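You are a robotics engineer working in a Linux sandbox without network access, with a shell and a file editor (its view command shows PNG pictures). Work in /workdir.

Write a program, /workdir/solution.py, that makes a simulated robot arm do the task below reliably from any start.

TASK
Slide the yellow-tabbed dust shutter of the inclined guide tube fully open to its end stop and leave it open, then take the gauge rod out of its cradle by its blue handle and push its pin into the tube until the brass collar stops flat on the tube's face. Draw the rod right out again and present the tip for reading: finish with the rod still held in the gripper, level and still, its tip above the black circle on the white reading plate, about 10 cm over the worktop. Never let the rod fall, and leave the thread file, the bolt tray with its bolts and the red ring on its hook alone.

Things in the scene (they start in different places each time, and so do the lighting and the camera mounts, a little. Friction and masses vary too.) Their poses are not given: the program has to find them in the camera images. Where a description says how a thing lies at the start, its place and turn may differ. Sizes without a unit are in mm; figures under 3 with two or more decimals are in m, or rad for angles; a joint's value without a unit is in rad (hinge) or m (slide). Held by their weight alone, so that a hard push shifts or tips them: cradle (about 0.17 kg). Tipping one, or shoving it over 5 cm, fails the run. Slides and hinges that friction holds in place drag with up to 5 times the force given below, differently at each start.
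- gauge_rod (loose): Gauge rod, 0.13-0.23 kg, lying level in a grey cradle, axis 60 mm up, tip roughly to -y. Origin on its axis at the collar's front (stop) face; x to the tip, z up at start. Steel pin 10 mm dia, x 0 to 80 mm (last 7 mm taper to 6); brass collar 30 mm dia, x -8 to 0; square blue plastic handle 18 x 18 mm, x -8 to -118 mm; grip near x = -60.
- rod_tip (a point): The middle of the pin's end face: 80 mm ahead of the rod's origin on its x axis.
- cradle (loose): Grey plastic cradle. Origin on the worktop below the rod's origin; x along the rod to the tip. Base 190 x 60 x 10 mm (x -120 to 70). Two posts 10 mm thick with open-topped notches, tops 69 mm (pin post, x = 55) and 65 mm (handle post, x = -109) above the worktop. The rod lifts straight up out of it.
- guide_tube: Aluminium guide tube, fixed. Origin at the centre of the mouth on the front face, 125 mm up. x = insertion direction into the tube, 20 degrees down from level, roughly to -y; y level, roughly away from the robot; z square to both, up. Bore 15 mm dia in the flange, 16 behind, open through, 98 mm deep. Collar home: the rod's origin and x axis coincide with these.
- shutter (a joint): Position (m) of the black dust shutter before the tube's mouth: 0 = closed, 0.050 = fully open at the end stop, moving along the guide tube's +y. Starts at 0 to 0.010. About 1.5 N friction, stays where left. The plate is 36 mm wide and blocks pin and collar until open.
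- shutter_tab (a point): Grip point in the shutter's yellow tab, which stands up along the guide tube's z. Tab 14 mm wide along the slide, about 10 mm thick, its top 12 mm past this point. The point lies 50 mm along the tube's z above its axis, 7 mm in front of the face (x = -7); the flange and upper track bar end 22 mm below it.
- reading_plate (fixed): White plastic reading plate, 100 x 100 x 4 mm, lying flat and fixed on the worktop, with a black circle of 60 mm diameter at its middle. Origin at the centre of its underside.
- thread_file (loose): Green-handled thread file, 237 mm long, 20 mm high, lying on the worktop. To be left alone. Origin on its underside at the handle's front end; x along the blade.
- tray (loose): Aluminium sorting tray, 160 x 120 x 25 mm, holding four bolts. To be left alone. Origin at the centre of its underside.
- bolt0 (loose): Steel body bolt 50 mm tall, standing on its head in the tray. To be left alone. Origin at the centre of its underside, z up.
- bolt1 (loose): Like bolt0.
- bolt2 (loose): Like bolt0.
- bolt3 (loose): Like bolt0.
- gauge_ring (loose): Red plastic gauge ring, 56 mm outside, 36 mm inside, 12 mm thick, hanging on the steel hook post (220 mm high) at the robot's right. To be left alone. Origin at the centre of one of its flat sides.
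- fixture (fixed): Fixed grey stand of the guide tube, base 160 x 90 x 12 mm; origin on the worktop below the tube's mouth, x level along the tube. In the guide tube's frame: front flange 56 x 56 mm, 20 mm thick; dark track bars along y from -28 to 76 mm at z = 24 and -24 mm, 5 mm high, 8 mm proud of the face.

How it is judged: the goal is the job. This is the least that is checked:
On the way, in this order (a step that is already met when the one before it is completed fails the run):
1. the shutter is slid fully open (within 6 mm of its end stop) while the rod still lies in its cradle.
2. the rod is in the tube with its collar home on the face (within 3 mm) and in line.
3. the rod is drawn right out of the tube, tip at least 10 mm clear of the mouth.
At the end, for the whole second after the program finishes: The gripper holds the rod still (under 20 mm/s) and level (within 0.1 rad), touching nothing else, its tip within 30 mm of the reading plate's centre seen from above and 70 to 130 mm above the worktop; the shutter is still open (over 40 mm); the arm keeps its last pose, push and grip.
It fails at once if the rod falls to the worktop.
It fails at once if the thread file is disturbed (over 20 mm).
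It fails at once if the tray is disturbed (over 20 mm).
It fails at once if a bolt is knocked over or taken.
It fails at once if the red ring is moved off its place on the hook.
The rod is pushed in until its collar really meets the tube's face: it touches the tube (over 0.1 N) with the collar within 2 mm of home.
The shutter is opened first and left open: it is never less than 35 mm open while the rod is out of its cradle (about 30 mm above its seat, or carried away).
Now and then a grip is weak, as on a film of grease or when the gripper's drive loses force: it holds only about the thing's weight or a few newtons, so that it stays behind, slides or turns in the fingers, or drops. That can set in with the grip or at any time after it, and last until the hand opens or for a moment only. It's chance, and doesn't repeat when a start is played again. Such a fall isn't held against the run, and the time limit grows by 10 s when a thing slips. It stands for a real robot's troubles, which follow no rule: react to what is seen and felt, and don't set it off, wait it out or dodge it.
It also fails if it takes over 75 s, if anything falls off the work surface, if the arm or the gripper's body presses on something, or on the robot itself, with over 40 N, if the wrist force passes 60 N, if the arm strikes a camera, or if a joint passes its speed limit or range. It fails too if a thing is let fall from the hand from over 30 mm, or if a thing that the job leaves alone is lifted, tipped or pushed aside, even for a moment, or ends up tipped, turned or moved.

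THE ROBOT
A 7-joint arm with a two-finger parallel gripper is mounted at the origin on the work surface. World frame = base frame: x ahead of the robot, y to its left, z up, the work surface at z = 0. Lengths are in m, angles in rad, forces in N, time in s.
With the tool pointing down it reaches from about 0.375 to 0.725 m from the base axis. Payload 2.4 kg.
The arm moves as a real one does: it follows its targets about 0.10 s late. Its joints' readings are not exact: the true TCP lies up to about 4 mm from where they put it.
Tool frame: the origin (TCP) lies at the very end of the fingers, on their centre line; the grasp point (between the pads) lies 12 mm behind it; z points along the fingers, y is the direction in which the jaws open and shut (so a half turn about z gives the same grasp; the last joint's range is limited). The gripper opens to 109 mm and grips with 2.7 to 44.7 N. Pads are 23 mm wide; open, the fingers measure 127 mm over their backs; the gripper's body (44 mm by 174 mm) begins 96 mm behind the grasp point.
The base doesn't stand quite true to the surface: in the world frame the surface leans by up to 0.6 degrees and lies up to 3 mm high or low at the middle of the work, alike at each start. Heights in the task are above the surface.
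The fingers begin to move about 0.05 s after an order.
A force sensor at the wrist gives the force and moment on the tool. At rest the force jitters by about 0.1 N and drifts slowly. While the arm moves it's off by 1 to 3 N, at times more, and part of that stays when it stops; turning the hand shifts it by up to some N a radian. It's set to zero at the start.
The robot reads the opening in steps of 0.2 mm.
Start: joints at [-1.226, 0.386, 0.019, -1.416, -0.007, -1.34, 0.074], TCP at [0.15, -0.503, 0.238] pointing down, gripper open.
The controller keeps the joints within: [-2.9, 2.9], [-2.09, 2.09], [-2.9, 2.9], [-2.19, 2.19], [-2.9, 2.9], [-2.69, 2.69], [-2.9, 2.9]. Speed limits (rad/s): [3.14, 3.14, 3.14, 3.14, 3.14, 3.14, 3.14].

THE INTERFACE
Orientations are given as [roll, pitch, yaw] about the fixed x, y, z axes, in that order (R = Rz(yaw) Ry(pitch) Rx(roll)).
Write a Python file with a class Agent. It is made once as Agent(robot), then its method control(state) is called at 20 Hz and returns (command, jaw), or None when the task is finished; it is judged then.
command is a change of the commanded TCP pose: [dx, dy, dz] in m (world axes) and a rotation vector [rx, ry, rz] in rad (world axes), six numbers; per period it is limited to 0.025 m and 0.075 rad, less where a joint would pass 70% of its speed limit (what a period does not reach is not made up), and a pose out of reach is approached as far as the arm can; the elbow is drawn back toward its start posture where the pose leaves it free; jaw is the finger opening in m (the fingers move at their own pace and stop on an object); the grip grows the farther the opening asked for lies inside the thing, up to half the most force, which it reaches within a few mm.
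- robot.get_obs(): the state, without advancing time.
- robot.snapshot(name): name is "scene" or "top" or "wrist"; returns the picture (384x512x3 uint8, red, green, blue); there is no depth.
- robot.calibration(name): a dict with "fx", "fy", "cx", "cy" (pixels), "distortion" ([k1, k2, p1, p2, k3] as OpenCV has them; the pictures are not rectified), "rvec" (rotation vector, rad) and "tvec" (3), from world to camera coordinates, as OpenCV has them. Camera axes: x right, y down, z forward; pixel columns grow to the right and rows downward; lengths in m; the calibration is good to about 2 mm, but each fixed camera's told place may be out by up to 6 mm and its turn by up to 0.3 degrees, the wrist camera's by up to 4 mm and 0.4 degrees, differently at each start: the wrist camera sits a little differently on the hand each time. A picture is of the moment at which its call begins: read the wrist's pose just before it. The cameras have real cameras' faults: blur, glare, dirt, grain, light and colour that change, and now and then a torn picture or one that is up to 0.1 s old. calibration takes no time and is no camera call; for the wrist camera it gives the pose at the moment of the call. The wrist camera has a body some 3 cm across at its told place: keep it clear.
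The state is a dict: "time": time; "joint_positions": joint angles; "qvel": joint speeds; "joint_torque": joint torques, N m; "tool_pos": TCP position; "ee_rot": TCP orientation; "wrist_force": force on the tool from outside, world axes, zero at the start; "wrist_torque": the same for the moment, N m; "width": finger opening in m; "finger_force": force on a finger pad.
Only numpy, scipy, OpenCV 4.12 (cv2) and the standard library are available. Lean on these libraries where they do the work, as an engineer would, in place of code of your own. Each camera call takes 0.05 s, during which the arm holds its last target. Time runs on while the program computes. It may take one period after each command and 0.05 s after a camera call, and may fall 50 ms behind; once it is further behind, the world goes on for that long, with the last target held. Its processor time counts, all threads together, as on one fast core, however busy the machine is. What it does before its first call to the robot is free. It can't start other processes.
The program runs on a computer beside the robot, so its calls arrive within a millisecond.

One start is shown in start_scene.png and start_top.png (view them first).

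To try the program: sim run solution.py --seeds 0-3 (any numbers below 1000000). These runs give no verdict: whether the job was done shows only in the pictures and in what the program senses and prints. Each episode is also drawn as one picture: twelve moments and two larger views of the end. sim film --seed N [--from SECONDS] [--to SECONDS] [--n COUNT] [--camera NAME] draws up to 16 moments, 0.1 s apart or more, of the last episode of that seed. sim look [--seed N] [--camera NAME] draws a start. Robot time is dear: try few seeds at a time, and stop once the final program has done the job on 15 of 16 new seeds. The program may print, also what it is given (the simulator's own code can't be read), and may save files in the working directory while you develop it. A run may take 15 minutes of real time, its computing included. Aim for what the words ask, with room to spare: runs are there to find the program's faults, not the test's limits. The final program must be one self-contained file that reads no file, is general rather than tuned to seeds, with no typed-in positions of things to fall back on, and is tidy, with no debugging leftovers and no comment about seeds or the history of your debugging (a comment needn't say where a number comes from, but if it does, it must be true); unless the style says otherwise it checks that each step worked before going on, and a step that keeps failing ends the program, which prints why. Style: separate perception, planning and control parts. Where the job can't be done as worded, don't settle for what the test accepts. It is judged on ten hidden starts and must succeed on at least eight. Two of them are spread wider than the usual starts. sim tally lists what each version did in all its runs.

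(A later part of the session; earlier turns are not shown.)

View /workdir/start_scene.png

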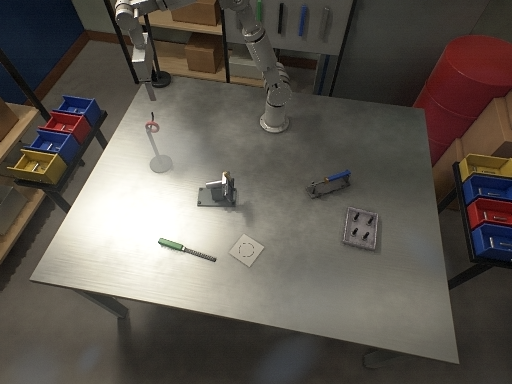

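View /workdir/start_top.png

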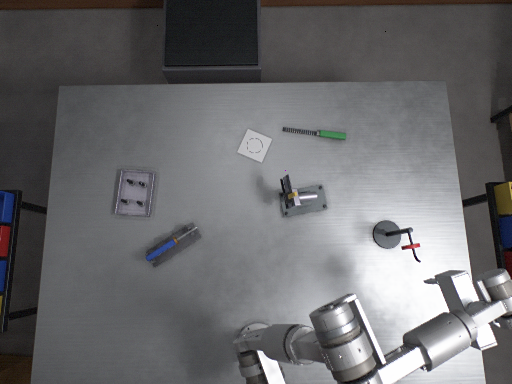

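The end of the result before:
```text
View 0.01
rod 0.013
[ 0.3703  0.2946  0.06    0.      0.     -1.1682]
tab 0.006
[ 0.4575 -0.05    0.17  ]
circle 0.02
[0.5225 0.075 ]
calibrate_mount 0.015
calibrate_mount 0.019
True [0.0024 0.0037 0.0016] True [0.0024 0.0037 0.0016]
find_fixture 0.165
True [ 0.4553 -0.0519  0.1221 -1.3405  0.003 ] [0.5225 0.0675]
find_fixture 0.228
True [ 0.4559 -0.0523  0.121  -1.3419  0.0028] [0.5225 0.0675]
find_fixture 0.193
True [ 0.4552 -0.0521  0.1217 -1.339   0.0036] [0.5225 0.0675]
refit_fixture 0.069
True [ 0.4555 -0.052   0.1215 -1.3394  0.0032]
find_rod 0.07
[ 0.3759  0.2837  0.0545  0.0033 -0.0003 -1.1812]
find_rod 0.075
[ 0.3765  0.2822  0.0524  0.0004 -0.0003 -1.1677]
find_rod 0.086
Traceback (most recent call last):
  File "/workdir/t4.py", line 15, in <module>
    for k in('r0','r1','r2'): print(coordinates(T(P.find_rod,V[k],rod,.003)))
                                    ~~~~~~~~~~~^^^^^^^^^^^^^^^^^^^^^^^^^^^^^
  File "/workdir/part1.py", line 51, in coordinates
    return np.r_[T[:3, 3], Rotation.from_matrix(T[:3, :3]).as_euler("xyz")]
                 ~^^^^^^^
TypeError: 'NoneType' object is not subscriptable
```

```bash
cd /workdir; cat > dbg.py <<'E'
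def draw(view,bodies,obst,box=None,s=3):
    im=(255*np.clip(view.rgb[...,::-1]/np.percentile(view.rgb,95),0,1)**.7).astype(np.uint8)
    im=cv2.resize(im,None,fx=s,fy=s,interpolation=cv2.INTER_CUBIC)
    U=Outline(view,bodies,obst,3).pixels
    for u in U: cv2.circle(im,tuple(np.round((u+.5)*s-.5).astype(int)),1,(0,0,255),-1)
    if box is None: return im
    c=(U.min(0)+U.max(0))/2; u,v=np.clip(c-np.array(box)/2,0,np.array([512,384])-box).astype(int)
    return im[v*s:(v+box[1])*s,u*s:(u+box[0])*s]
E
sed -i '$d' t4.py; cat >> t4.py <<'E'
exec(open('dbg.py').read())
P.GOOD=0
ims=[]
for k in('r0','r1','r2'):
    r=P.find_rod(V[k],rod,.003); print(coordinates(r)); ims.append(draw(V[k],[(ROD,r)],[],(150,270),4))
    ol=Outline(V[k],[(ROD,r)],[]).snap(3); e=ol.errors([(ROD,r)])
    print({c:(np.median(e[ol.cues==c]).round(2),np.std(e[ol.cues==c]).round(2)) for c in set(ol.cues)})
print(coordinates(P.fit_rod([V[k] for k in('r0','r1','r2')],r,.003)))
cv2.imwrite('m.png',np.hstack(ims))
E
python3 t4.py | tail -7
```

View /workdir/m.png

```text
[ 0.3759  0.2837  0.0545  0.0033 -0.0003 -1.1812]
{np.str_('grey'): (np.float64(1.18), np.float64(1.03)), np.str_('brass'): (np.float64(0.2), np.float64(0.6)), np.str_('blue'): (np.float64(0.74), np.float64(0.46))}
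[ 0.3765  0.2822  0.0524  0.0004 -0.0003 -1.1677]
{np.str_('grey'): (np.float64(-0.24), np.float64(1.13)), np.str_('brass'): (np.float64(0.17), np.float64(0.79)), np.str_('blue'): (np.float64(0.54), np.float64(0.3))}
[ 0.3754  0.2831  0.0532  0.0027 -0.0004 -1.1889]
{np.str_('grey'): (np.float64(0.56), np.float64(1.61)), np.str_('brass'): (np.float64(0.38), np.float64(1.2)), np.str_('blue'): (np.float64(1.09), np.float64(1.03))}
[ 0.3761  0.2834  0.0527 -0.0016 -0.001  -1.1664]
```

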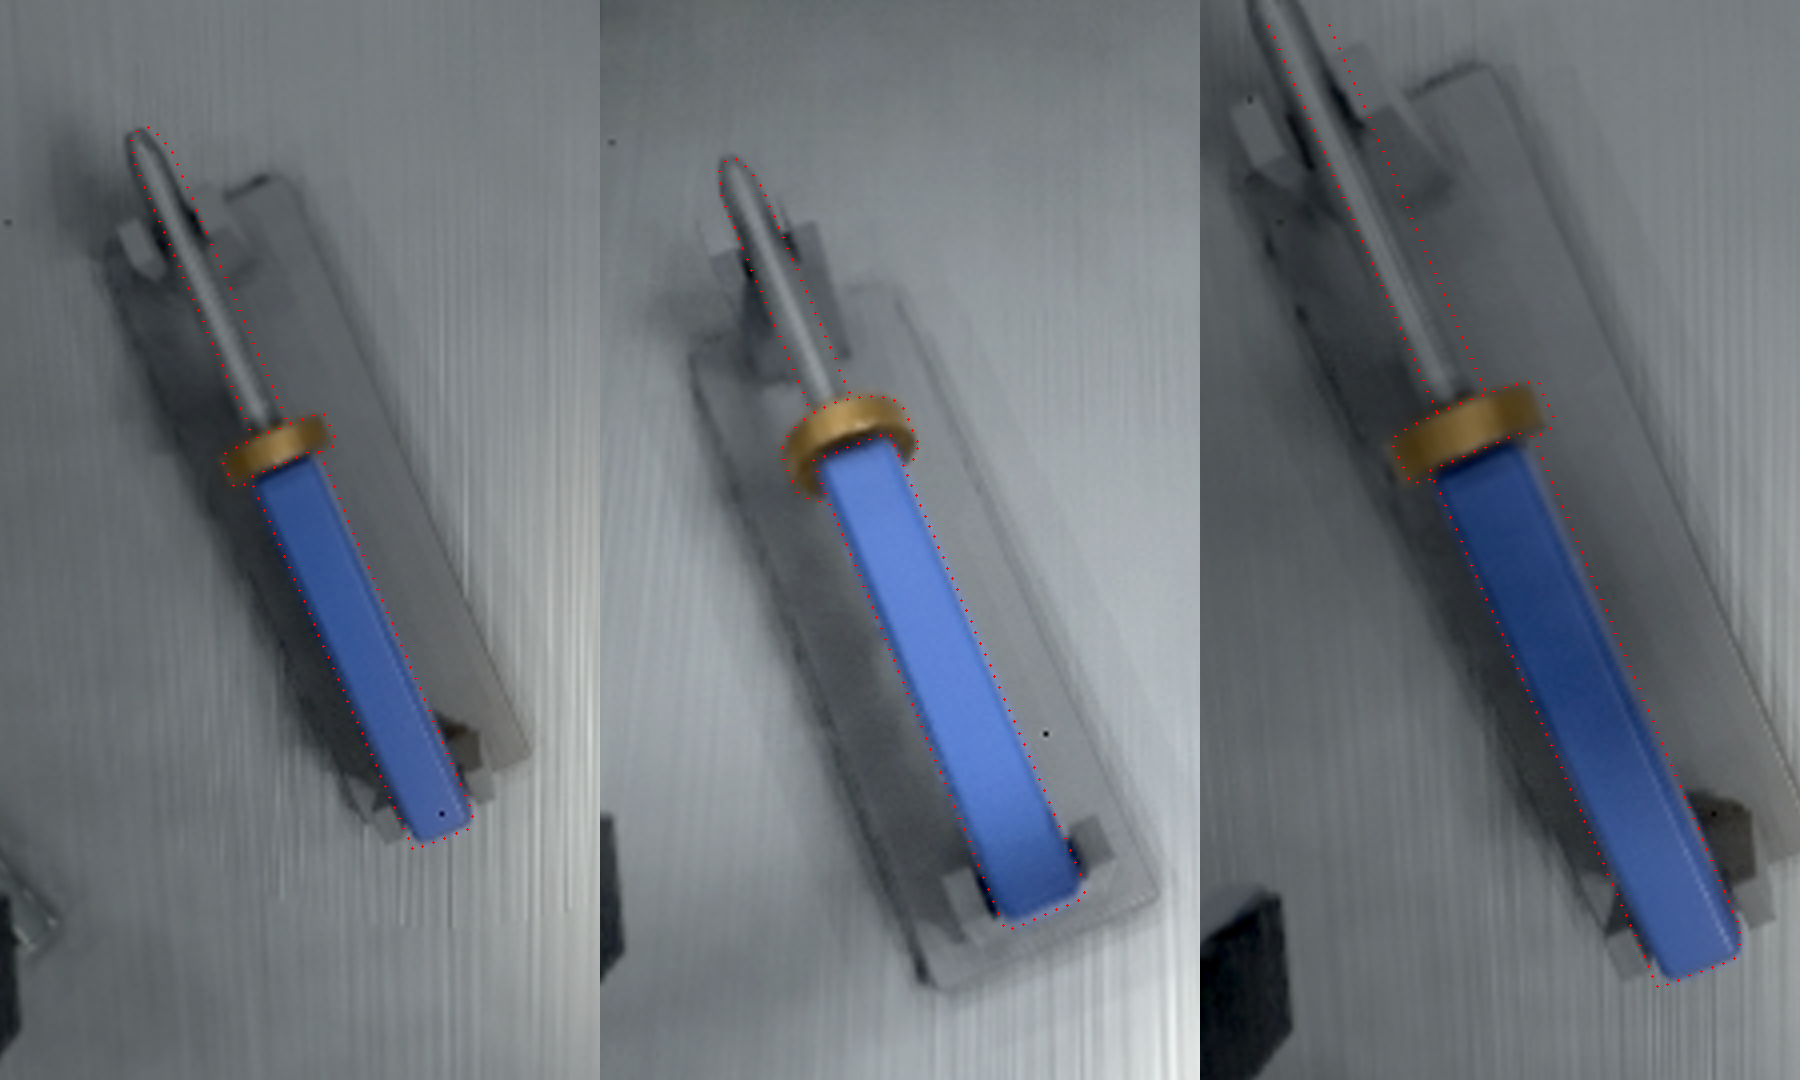

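```bash
cd /workdir; python3 - <<'E'
s=open('part1.py').read()
a=s.index("        weights = np.concatenate([outline.weights"); b=s.index("    last = outlines[-1]")
s=s[:a]+'''        weights = np.concatenate([outline.weights for outline in outlines]) ** 2

        def errors(z):
            return np.concatenate([o.errors(scene(prior + z * spread, o.view)[0]) for o in outlines])

        start = z = (x - prior) / spread
        slope, error = approx_fprime(start, errors, 1e-4).reshape(-1, len(z)), errors(start)
        for scale in np.geomspace(reach, reach / 3, 8):  # reweighted least squares, Cauchy loss
            robust = weights / (1 + ((error + slope @ (z - start)) / scale) ** 2)
            z = np.linalg.solve(slope.T * robust @ slope + np.eye(len(z)),
                                slope.T * robust @ (slope @ start - error))
        x = prior + z * spread
'''+s[b:]
s=s.replace("import least_squares","import approx_fprime")
s=s.replace('''    box((-118, -8), (-9, 9), (-9, 9), "blue"),
''','''    Part([(x, *corner) for x in (-117.5, -8) for sides in ((8.8, 7.3), (7.3, 8.8))
          for corner in itertools.product(*[(-s, s) for s in sides])], "blue"),
''')
open('part1.py','w').write(s)
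E
python3 t4.py
```

```text
View 0.009
rod 0.01
[ 0.3703  0.2946  0.06    0.      0.     -1.1682]
tab 0.005
[ 0.4575 -0.05    0.17  ]
circle 0.017
[0.5225 0.075 ]
calibrate_mount 0.007
calibrate_mount 0.009
True [0.0025 0.0037 0.0016] True [0.0024 0.0036 0.0017]
find_fixture 0.124
True [ 0.4554 -0.0519  0.1219 -1.3399  0.003 ] [0.5225 0.0675]
find_fixture 0.179
True [ 0.4559 -0.0523  0.121  -1.3418  0.0028] [0.5225 0.0675]
find_fixture 0.144
True [ 0.4553 -0.0521  0.1217 -1.3382  0.0035] [0.5225 0.0675]
refit_fixture 0.052
True [ 0.4555 -0.052   0.1215 -1.339   0.0031]
[ 0.3765  0.2839  0.0543  0.0039 -0.0003 -1.1708]
{np.str_('grey'): (np.float64(2.37), np.float64(1.38)), np.str_('blue'): (np.float64(0.46), np.float64(0.26)), np.str_('brass'): (np.float64(0.28), np.float64(0.44))}
[ 0.3761  0.2827  0.0533 -0.004  -0.0002 -1.1675]
{np.str_('grey'): (np.float64(-0.26), np.float64(1.29)), np.str_('blue'): (np.float64(0.18), np.float64(0.28)), np.str_('brass'): (np.float64(0.29), np.float64(0.65))}
[ 0.3767  0.2838  0.0532  0.0063 -0.0002 -1.1682]
{np.str_('grey'): (np.float64(0.23), np.float64(1.91)), np.str_('blue'): (np.float64(0.7), np.float64(0.51)), np.str_('brass'): (np.float64(0.33), np.float64(0.79))}
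[ 0.3761  0.2836  0.0547  0.0079 -0.0008 -1.1674]
```

```bash
cd /workdir; cat > part2.py <<'E'


# ======================================================================================
# Control
# ======================================================================================

PERIOD = 0.05
OPEN = 0.109


class Failure(Exception):
    """A step cannot be completed."""


class Slip(Exception):
    """The rod has moved in the fingers, or left them."""


class Arm:
    """Leads the TCP along smooth paths; goal is the pose it is being led to just now."""

    def __init__(self, state):
        self.state = state
        self.goal = self.tool
        self.jaw = OPEN

    @property
    def tool(self):
        return pose(self.state["tool_pos"], *self.state["ee_rot"])

    @property
    def force(self):
        return np.array(self.state["wrist_force"])

    @property
    def width(self):
        return self.state["width"]

    def step(self, goal):
        command, self.goal = difference(self.goal, goal), goal
        yield command, self.jaw

    def wait(self, seconds):
        for _ in range(round(seconds / PERIOD)):
            yield from self.step(self.goal)

    def move(self, target, speed=0.3, turn_speed=0.8, stop=None):
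        """A straight minimum-jerk move at a mean speed; gives False if stop() ended it."""
        start, way = self.goal, difference(self.goal, target)
        distance, angle = norm(way[:3]), norm(way[3:])
        duration = max(distance / speed, angle / min(turn_speed, 0.75), 2.2 * np.sqrt(distance), 0.15)
        for t in np.linspace(0, 1, int(duration / PERIOD) + 2)[1:]:
            yield from self.step(displaced(start, way * t ** 3 * (10 - 15 * t + 6 * t * t)))
            if stop and stop():
                return False
        return True

    def settle(self):
        """Wait until the hand is still enough for a picture."""
        track = []
        while len(track) < 4 or (len(track) < 20 and norm(track[-1] - track[-3]) > 0.4 * MM):
            yield from self.step(self.goal)
            track.append(np.array(self.state["tool_pos"]))

    def reach(self, target, tolerance=0.003, **pace):
        """Move, settle and make up for what the arm fell short by."""
        yield from self.move(target, **pace)
        for _ in range(3):
            yield from self.settle()
            error = difference(self.tool, target)
            if norm(error[:3]) < tolerance and norm(error[3:]) < 8 * tolerance:
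                return
            self.goal = self.tool
            yield from self.move(target)
        yield from self.settle()
        error = difference(self.tool, target)
        if norm(error[:3]) > 0.008 or norm(error[3:]) > 0.05:
            raise Failure(f"the arm cannot reach {coordinates(target).round(3)}")

    def set_jaw(self, opening):
        """Order an opening and wait until the fingers have stopped."""
        self.jaw = opening
        widths = []
        while len(widths) < 4 or (len(widths) < 40 and abs(widths[-1] - widths[-3]) > 0.3 * MM):
            yield from self.step(self.goal)
            widths.append(self.width)

    def tare(self):
        forces = []
        for _ in range(3):
            yield from self.step(self.goal)
            forces.append(self.force)
        return np.mean(forces, axis=0)

    def push(self, direction, distance, speed, zero, limit, give=0.0):
        """Advance until the force against the motion passes limit; gives whether it did.

        With give (m per N and period), the hand yields to forces across the motion.
        """
        steps = max(int(np.ceil(distance / (speed * PERIOD))), 1)
        for _ in range(steps):
            force = self.force - zero
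            if -force @ direction > limit or norm(force) > 30:
                return True
            across = force - (force @ direction) * direction
            excess = max(norm(across) - 2.5, 0) / (norm(across) + 1e-9)
            aside = np.clip(give * excess * across, -0.5 * MM, 0.5 * MM)
            yield from self.step(shift(*(direction * distance / steps + aside)) @ self.goal)
        return False


# ======================================================================================
# Planning
# ======================================================================================

GRIP_X = -0.055
GRIP_LEAN = np.radians(30)  # fingers lean toward the tip, so that the wrist camera sees it
CARRY_HEIGHT = 0.17
READING_HEIGHT = 0.102
STAND_OFF = 0.020  # from the tip to the mouth, before and after gauging
TRIES = 4


def hand(point, yaw=0.0, lean=0.0):
    """The TCP pose with the grasp point at point, the fingers leaning from straight down toward yaw."""
    return pose(point, pitch=-lean, yaw=yaw) @ pose(roll=np.pi) @ shift(z=PAD_DEPTH)


def raised(T, height):
    return shift(z=height) @ T


def at_height(T, height):
    return raised(T, height - T[2, 3])


def slip_between(held, seen):
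    """How far the rod's tip has moved in the hand."""
    tip = [PIN_LENGTH, 0, 0]
    return norm(transform(held, tip) - transform(seen, tip))


class Job:
    """The order of the work, with a check after each step."""

    def __init__(self, arm, eyes):
        self.arm, self.eyes = arm, eyes
        self.held = None  # the rod's pose in the tool frame
        self.seat = None  # the rod's pose in its cradle
        self.plate = None

    @property
    def rod(self):
        return self.arm.tool @ self.held

    def run(self):
        tab = yield from self.survey()
        yield from self.locate_fixture(tab)
        yield from self.open_shutter()
        self.seat = yield from self.locate_rod(self.seat, GRIP_LEAN)
        yield from self.take_rod(self.seat, GRIP_LEAN)
        yield from self.insert()
        yield from self.withdraw()
        yield from self.present()

    def survey(self):
        for _ in range(TRIES):
            overhead = self.eyes.overhead()
            self.seat, self.plate = overhead.rod(CRADLE_HEIGHT), overhead.circle()
            tab = None if self.seat is None else overhead.tab(self.seat)
            if tab is not None and self.plate is not None:
                self.eyes.calibrate_mount(self.eyes.look())
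                return tab
            yield from self.arm.wait(0.2)
        raise Failure("the fixed cameras do not show the rod, the shutter's tab and the reading plate")

    def locate_fixture(self, tab):
        arm, eyes = self.arm, self.eyes
        yield from arm.move(at_height(arm.goal, 0.29))
        yield from arm.move(hand([*tab[:2], 0.30], ROUGH_HEADING, 0.3) @ shift(x=-0.05))
        for turn in (0, 0.3, -0.3, 0):
            yield from arm.reach(pose(tab, yaw=ROUGH_HEADING + turn) @ hand([-0.075, 0, 0.05], lean=0.45), 0.01)
            view = eyes.look()
            if eyes.calibrate_mount(view) and eyes.find_fixture(view, tab):
                return
        raise Failure("the wrist camera does not make out the fixture")

    def inspect_fixture(self):
        """Look at the face from in front, and measure the tube's pose and the shutter's position."""
        arm, eyes = self.arm, self.eyes
        for aside in (0, 0.02, -0.02):
            yield from arm.reach(eyes.tube @ hand([-0.10, aside, 0.04], lean=0.75), 0.01)
            if eyes.refit_fixture([eyes.look()], shutter=True):
                return
        raise Failure("the wrist camera does not make out the shutter")

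    def open_shutter(self):
        arm, eyes = self.arm, self.eyes
        play = 0.002
        for _ in range(TRIES):
            def astride():
                return eyes.tube @ hand([-0.009, eyes.shutter, 0.054], lean=TUBE_SLOPE)

            arm.jaw = 0.045
            yield from arm.reach(raised(astride(), 0.035))
            eyes.refit_fixture([eyes.look()])
            zero = yield from arm.tare()
            if not (yield from arm.move(astride(), 0.06, stop=lambda: norm(arm.force - zero) > 10)):
                yield from arm.move(raised(arm.goal, 0.035))
            else:
                yield from arm.set_jaw(TAB_WIDTH + 2 * play)
                along = eyes.tube[:3, 1]
                way = SHUTTER_TRAVEL - eyes.shutter + play
                if not (yield from arm.push(along, max(way - 0.006, 0), 0.035, zero, 16)):
                    drag = np.clip(-(arm.force - zero) @ along, 0, 10)
                    yield from arm.push(along, 0.012, 0.010, zero, drag + 6)
                yield from arm.move(shift(*(-play * along)) @ arm.goal)
                yield from arm.set_jaw(0.035)
                yield from arm.move(raised(arm.goal, 0.035))
            yield from self.inspect_fixture()
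            if eyes.shutter > SHUTTER_TRAVEL - 0.002:
                return
            yield from arm.move(at_height(arm.goal, 0.23))
        raise Failure("the shutter does not open fully")

    def locate_rod(self, rough, lean, tilt=0.002):
        """Measure a resting rod's pose from above; the hand ends over the grip, ready to go down."""
        arm, eyes = self.arm, self.eyes
        arm.jaw = 0.06
        for height in (0.10, 0.13, 0.08):
            yield from arm.reach(raised(rough @ hand([GRIP_X, 0, 0], lean=lean - 0.3), height), 0.01)
            far = eyes.look()
            rod = eyes.find_rod(far, rough, tilt)
            if rod is not None:
                yield from arm.reach(raised(rod @ hand([GRIP_X, 0, 0], lean=lean), 0.04))
                rod = eyes.fit_rod([far, eyes.look()], rod, tilt)
            if rod is not None:
                return rod
        raise Failure("the wrist camera does not make out the rod")

    def take_rod(self, rod, lean):
        arm = self.arm
        arm.jaw = 0.04
        yield from arm.reach(rod @ hand([GRIP_X, 0, 0], lean=lean), 0.0015, speed=0.08)
        self.held = inv(arm.tool) @ rod
        yield from arm.set_jaw(0.0)
        self.check_hold()
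        yield from arm.move(raised(arm.goal, 0.010))
        yield from arm.settle()
        self.check_hold()
        yield from arm.move(raised(arm.goal, 0.04))

    def check_hold(self, view=None):
        seen = self.eyes.track_rod(view or self.eyes.look(), self.held)
        if seen is None or slip_between(self.held, seen) > 0.006:
            raise Failure("slip")

    def carry_to(self, rod, **options):
        yield from self.arm.reach(rod @ inv(self.held), **options)

    def depth(self):
        """Where the collar's face is along the tube; zero is home."""
        return (inv(self.eyes.tube) @ self.rod)[0, 3]

    def insert(self):
        arm, eyes = self.arm, self.eyes
        ready = shift(x=-PIN_LENGTH - STAND_OFF)
        yield from arm.move(at_height(arm.goal, CARRY_HEIGHT))
        yield from self.carry_to(eyes.tube @ ready, speed=0.2)
        for _ in range(TRIES):
            view = eyes.look()
            self.check_hold(view)
            eyes.refit_fixture([view], rod=view.tool @ self.held)
            yield from self.carry_to(eyes.tube @ shift(x=-PIN_LENGTH - 0.008), tolerance=0.001)
            along = eyes.tube[:3, 0]
            zero = yield from arm.tare()
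            if not (yield from arm.push(along, 0.020, 0.02, zero, 6, 1e-4)):
                way = -(inv(eyes.tube) @ arm.goal @ self.held)[0, 3]
                if not (yield from arm.push(along, way - 0.006, 0.045, zero, 8, 1e-4)):
                    pressed = yield from arm.push(along, 0.012, 0.008, zero, 6, 1e-4)
                    yield from arm.wait(0.3)
                    self.check_hold()
                    if pressed and abs(self.depth()) < 0.003:
                        return
            yield from self.withdraw()
        raise Failure("the collar does not come home")

    def withdraw(self):
        arm, eyes = self.arm, self.eyes
        back = -eyes.tube[:3, 0]
        way = (inv(eyes.tube) @ arm.goal @ self.held)[0, 3] + PIN_LENGTH + STAND_OFF
        yield from arm.move(shift(*(back * way)) @ arm.goal, 0.06)
        yield from arm.settle()
        self.check_hold()

    def present(self):
        arm, eyes = self.arm, self.eyes
        def reading():
            return pose([*self.plate, READING_HEIGHT], yaw=heading(eyes.tube)) @ shift(x=-PIN_LENGTH)
        yield from arm.move(raised(reading(), 0.04) @ inv(self.held), 0.15)
        yield from self.carry_to(reading())
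        view = eyes.look()
        self.check_hold(view)
        plate = Overhead([view]).circle(self.plate)
        if plate is not None:
            self.plate = plate
        yield from self.carry_to(reading())
        self.check_hold()


class Agent:
    def __init__(self, robot):
        cv2.setNumThreads(1)
        self.arm = Arm(robot.get_obs())
        self.job = Job(self.arm, Perception(robot))
        self.steps = self.job.run()

    def control(self, state):
        self.arm.state = state
        try:
            return next(self.steps, None)
        except Failure as failure:
            print(f"Stopped: {failure}")
            return None
E
cat > devtail.py <<'E'

import pickle,time,traceback
np.set_printoptions(precision=4,suppress=True,linewidth=200)
LOG={'st':[],'views':[],'fits':[]}
_A=Agent; NOW=[0]
def _wrap(cls,name):
    f=getattr(cls,name)
    def g(self,*a,**k):
        print(f'{NOW[0]:.2f} > {name}')
        return (yield from f(self,*a,**k))
    setattr(cls,name,g)
import inspect
for n,f in list(vars(Job).items()):
    if inspect.isgeneratorfunction(f) and n not in('carry_to','run','check_hold','see_rod'): _wrap(Job,n)
_vi=View.__init__
def vi(self,im,c,st): _vi(self,im,c,st); self.idx=len(LOG['views']); LOG['views'].append((im.astype(np.uint8),c,st))
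View.__init__=vi
_fit=fit
def fit(views,scene,prior,spread,*a):
    x,sh=_fit(views,scene,prior,spread,*a); nm=scene.__qualname__.split('.')[1]
    print(f'    {NOW[0]:.2f} {nm} v{views[-1].idx} {sh:.2f}',(x*1e3).round(1))
    LOG['fits'].append((nm,views[-1].idx,Outline(views[-1],*scene(x,views[-1]),3).pixels,views[-1].from_world,[T for _,T in scene(x,views[-1])[0]]))
    return x,sh
_push=Arm.push
def push(self,d,dist,sp,zero,*a):
    r=yield from _push(self,d,dist,sp,zero,*a); print(f'    {NOW[0]:.2f} push {dist:.4f} hit={r} f={-(self.force-zero)@d:.1f} |f|={norm(self.force-zero):.1f}'); return r
Arm.push=push
class Agent(_A):
    def control(self,st):
        NOW[0]=st['time']
        try: r=super().control(st)
        except Exception: traceback.print_exc(); r=None
        LOG['st'].append((st,self.arm.goal,self.arm.jaw))
        if r is None or st['time']>DEADLINE:
            j=self.job
            LOG['fixture']=j.eyes.fixture; LOG['held']=j.held
            if j.held is not None: print('END tip',transform(j.rod,[PIN_LENGTH,0,0]),'rpy',coordinates(j.rod)[3:],'plate',j.plate)
            q=np.array([s[0]['joint_positions'] for s in LOG['st']]); print('qmax',np.abs(q).max(0).round(2))
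            fn=f'd/run_{int(abs(j.eyes.fixture[0])*1e3) if j.eyes.fixture is not None else 0}_{time.time():.2f}.pkl'; print(fn)
            pickle.dump(LOG,open(fn,'wb')); return None
        return r
DEADLINE=84
E
cat > mk.sh <<'E'
cat part1.py part2.py > solution.py; cat solution.py devtail.py > dev.py
E
cat > sheet.py <<'E'
import sys,pickle,glob,os,cv2,numpy as np
from solution import *
fn=sys.argv[1] if len(sys.argv)>1 and sys.argv[1]!='-' else max(glob.glob('d/run_*'),key=os.path.getmtime)
L=pickle.load(open(fn,'rb')); sel=[int(a) for a in sys.argv[2:]] or range(2,len(L['views']))
s=1 if len(sel)>6 else 2
ims=[]
for i in sel:
    v=View(*L['views'][i]); im=np.clip(v.rgb[...,::-1],0,255).astype(np.uint8); im=cv2.resize(im,None,fx=s,fy=s,interpolation=cv2.INTER_CUBIC)
    for f in L['fits']:
        if f[1]==i:
            for u in f[2]:
                p=tuple(np.round((u+.5)*s-.5).astype(int)); cv2.circle(im,p,s-1,(0,0,255),-1)
    cv2.putText(im,f"{i} t={L['views'][i][2]['time']:.1f}",(5,20),0,.6,(0,255,0),2); ims.append(im)
n=4 if s==1 else 2
while len(ims)%n: ims.append(ims[0]*0)
cv2.imwrite('m.png',np.vstack([np.hstack(ims[i:i+n]) for i in range(0,len(ims),n)]))
E
sh mk.sh; sim run dev.py --seeds 1-1; python3 sheet.py
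```

View /workdir/m.png

```text
seed 1: ran (30.27 s, 0.32 s of it while the program computed)
  peaks (forces smoothed over 0.04 s; joint_speed as a share of its limit): {'wrist_N': 11.76, 'joint_speed': 0.69}
  printed:
    0.00 > survey
        0.00 calibrate_mount v2 0.87 [2.5 3.7 1.5]
    0.00 > locate_fixture
        4.75 calibrate_mount v3 0.96 [2.5 3.7 1.6]
        4.75 find_fixture v3 0.97 [  455.1   -52.    122.3 -1343.9     3.1]
    4.75 > open_shutter
        6.43 refit_fixture v4 0.92 [  454.6   -52.    122.3 -1344.      2.7]
        8.98 push 0.0433 hit=False f=5.6 |f|=6.5
        10.18 push 0.0120 hit=False f=9.0 |f|=11.3
    11.23 > inspect_fixture
        12.93 refit_fixture v5 0.86 [  455.3   -52.    122.  -1342.6    50.5]
    12.93 > locate_rod
        14.78 fit_rod v6 0.97 [-0.6  0.4 -6.1 -0.  -0.2 -0.2]
        16.23 fit_rod v7 0.96 [ 0.1 -0.1  0.1 -0.  -0.2 -0.6]
    16.23 > take_rod
        17.83 track_rod v8 0.88 [ 0.3 -0.5 -0.1 -2.2  0.7]
        18.38 track_rod v9 0.90 [-2.3 -0.6 -0.3  3.7 -2.7]
    18.88 > insert
        21.13 track_rod v10 0.80 [-3.3 -0.9 -0.4  4.  -0.1]
        21.13 refit_fixture v10 0.80 [  455.9   -51.6   122.2 -1341.6    50.5]
        22.58 push 0.0200 hit=True f=7.7 |f|=7.8
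    22.58 > withdraw
        23.38 track_rod v11 0.76 [-3.2 -0.8 -0.4  4.1 -0.1]
        23.38 track_rod v12 0.72 [-3.2 -0.8 -0.4  4.1 -0.2]
        23.38 refit_fixture v12 0.80 [  456.    -51.6   122.2 -1341.1    50.5]
        25.18 push 0.0200 hit=True f=8.0 |f|=8.2
    25.18 > withdraw
        25.88 track_rod v13 0.79 [-3.1 -0.8 -0.4  4.1 -0.4]
        25.88 track_rod v14 0.77 [-3.2 -0.8 -0.4  4.  -0.3]
        25.88 refit_fixture v14 0.77 [  456.    -51.5   122.3 -1339.9    50.3]
        27.98 push 0.0200 hit=True f=8.3 |f|=8.5
    27.98 > withdraw
        28.73 track_rod v15 0.66 [-3.  -0.7 -0.3  3.8 -1.5]
        28.73 track_rod v15 0.74 [-0.2 -0.6 -4.9 65.3  2.1]
    Stopped: slip
    END tip [ 0.4513 -0.0323  0.1285] rpy [-0.002   0.3483 -1.3382] plate [0.5225 0.075 ]
    qmax [1.23 0.73 0.47 1.86 0.51 1.48 2.48]
    d/run_455_1799213638.05.pkl
seed 1 drawn, picture: /workdir/pics/film_5_1.png
1 run
```

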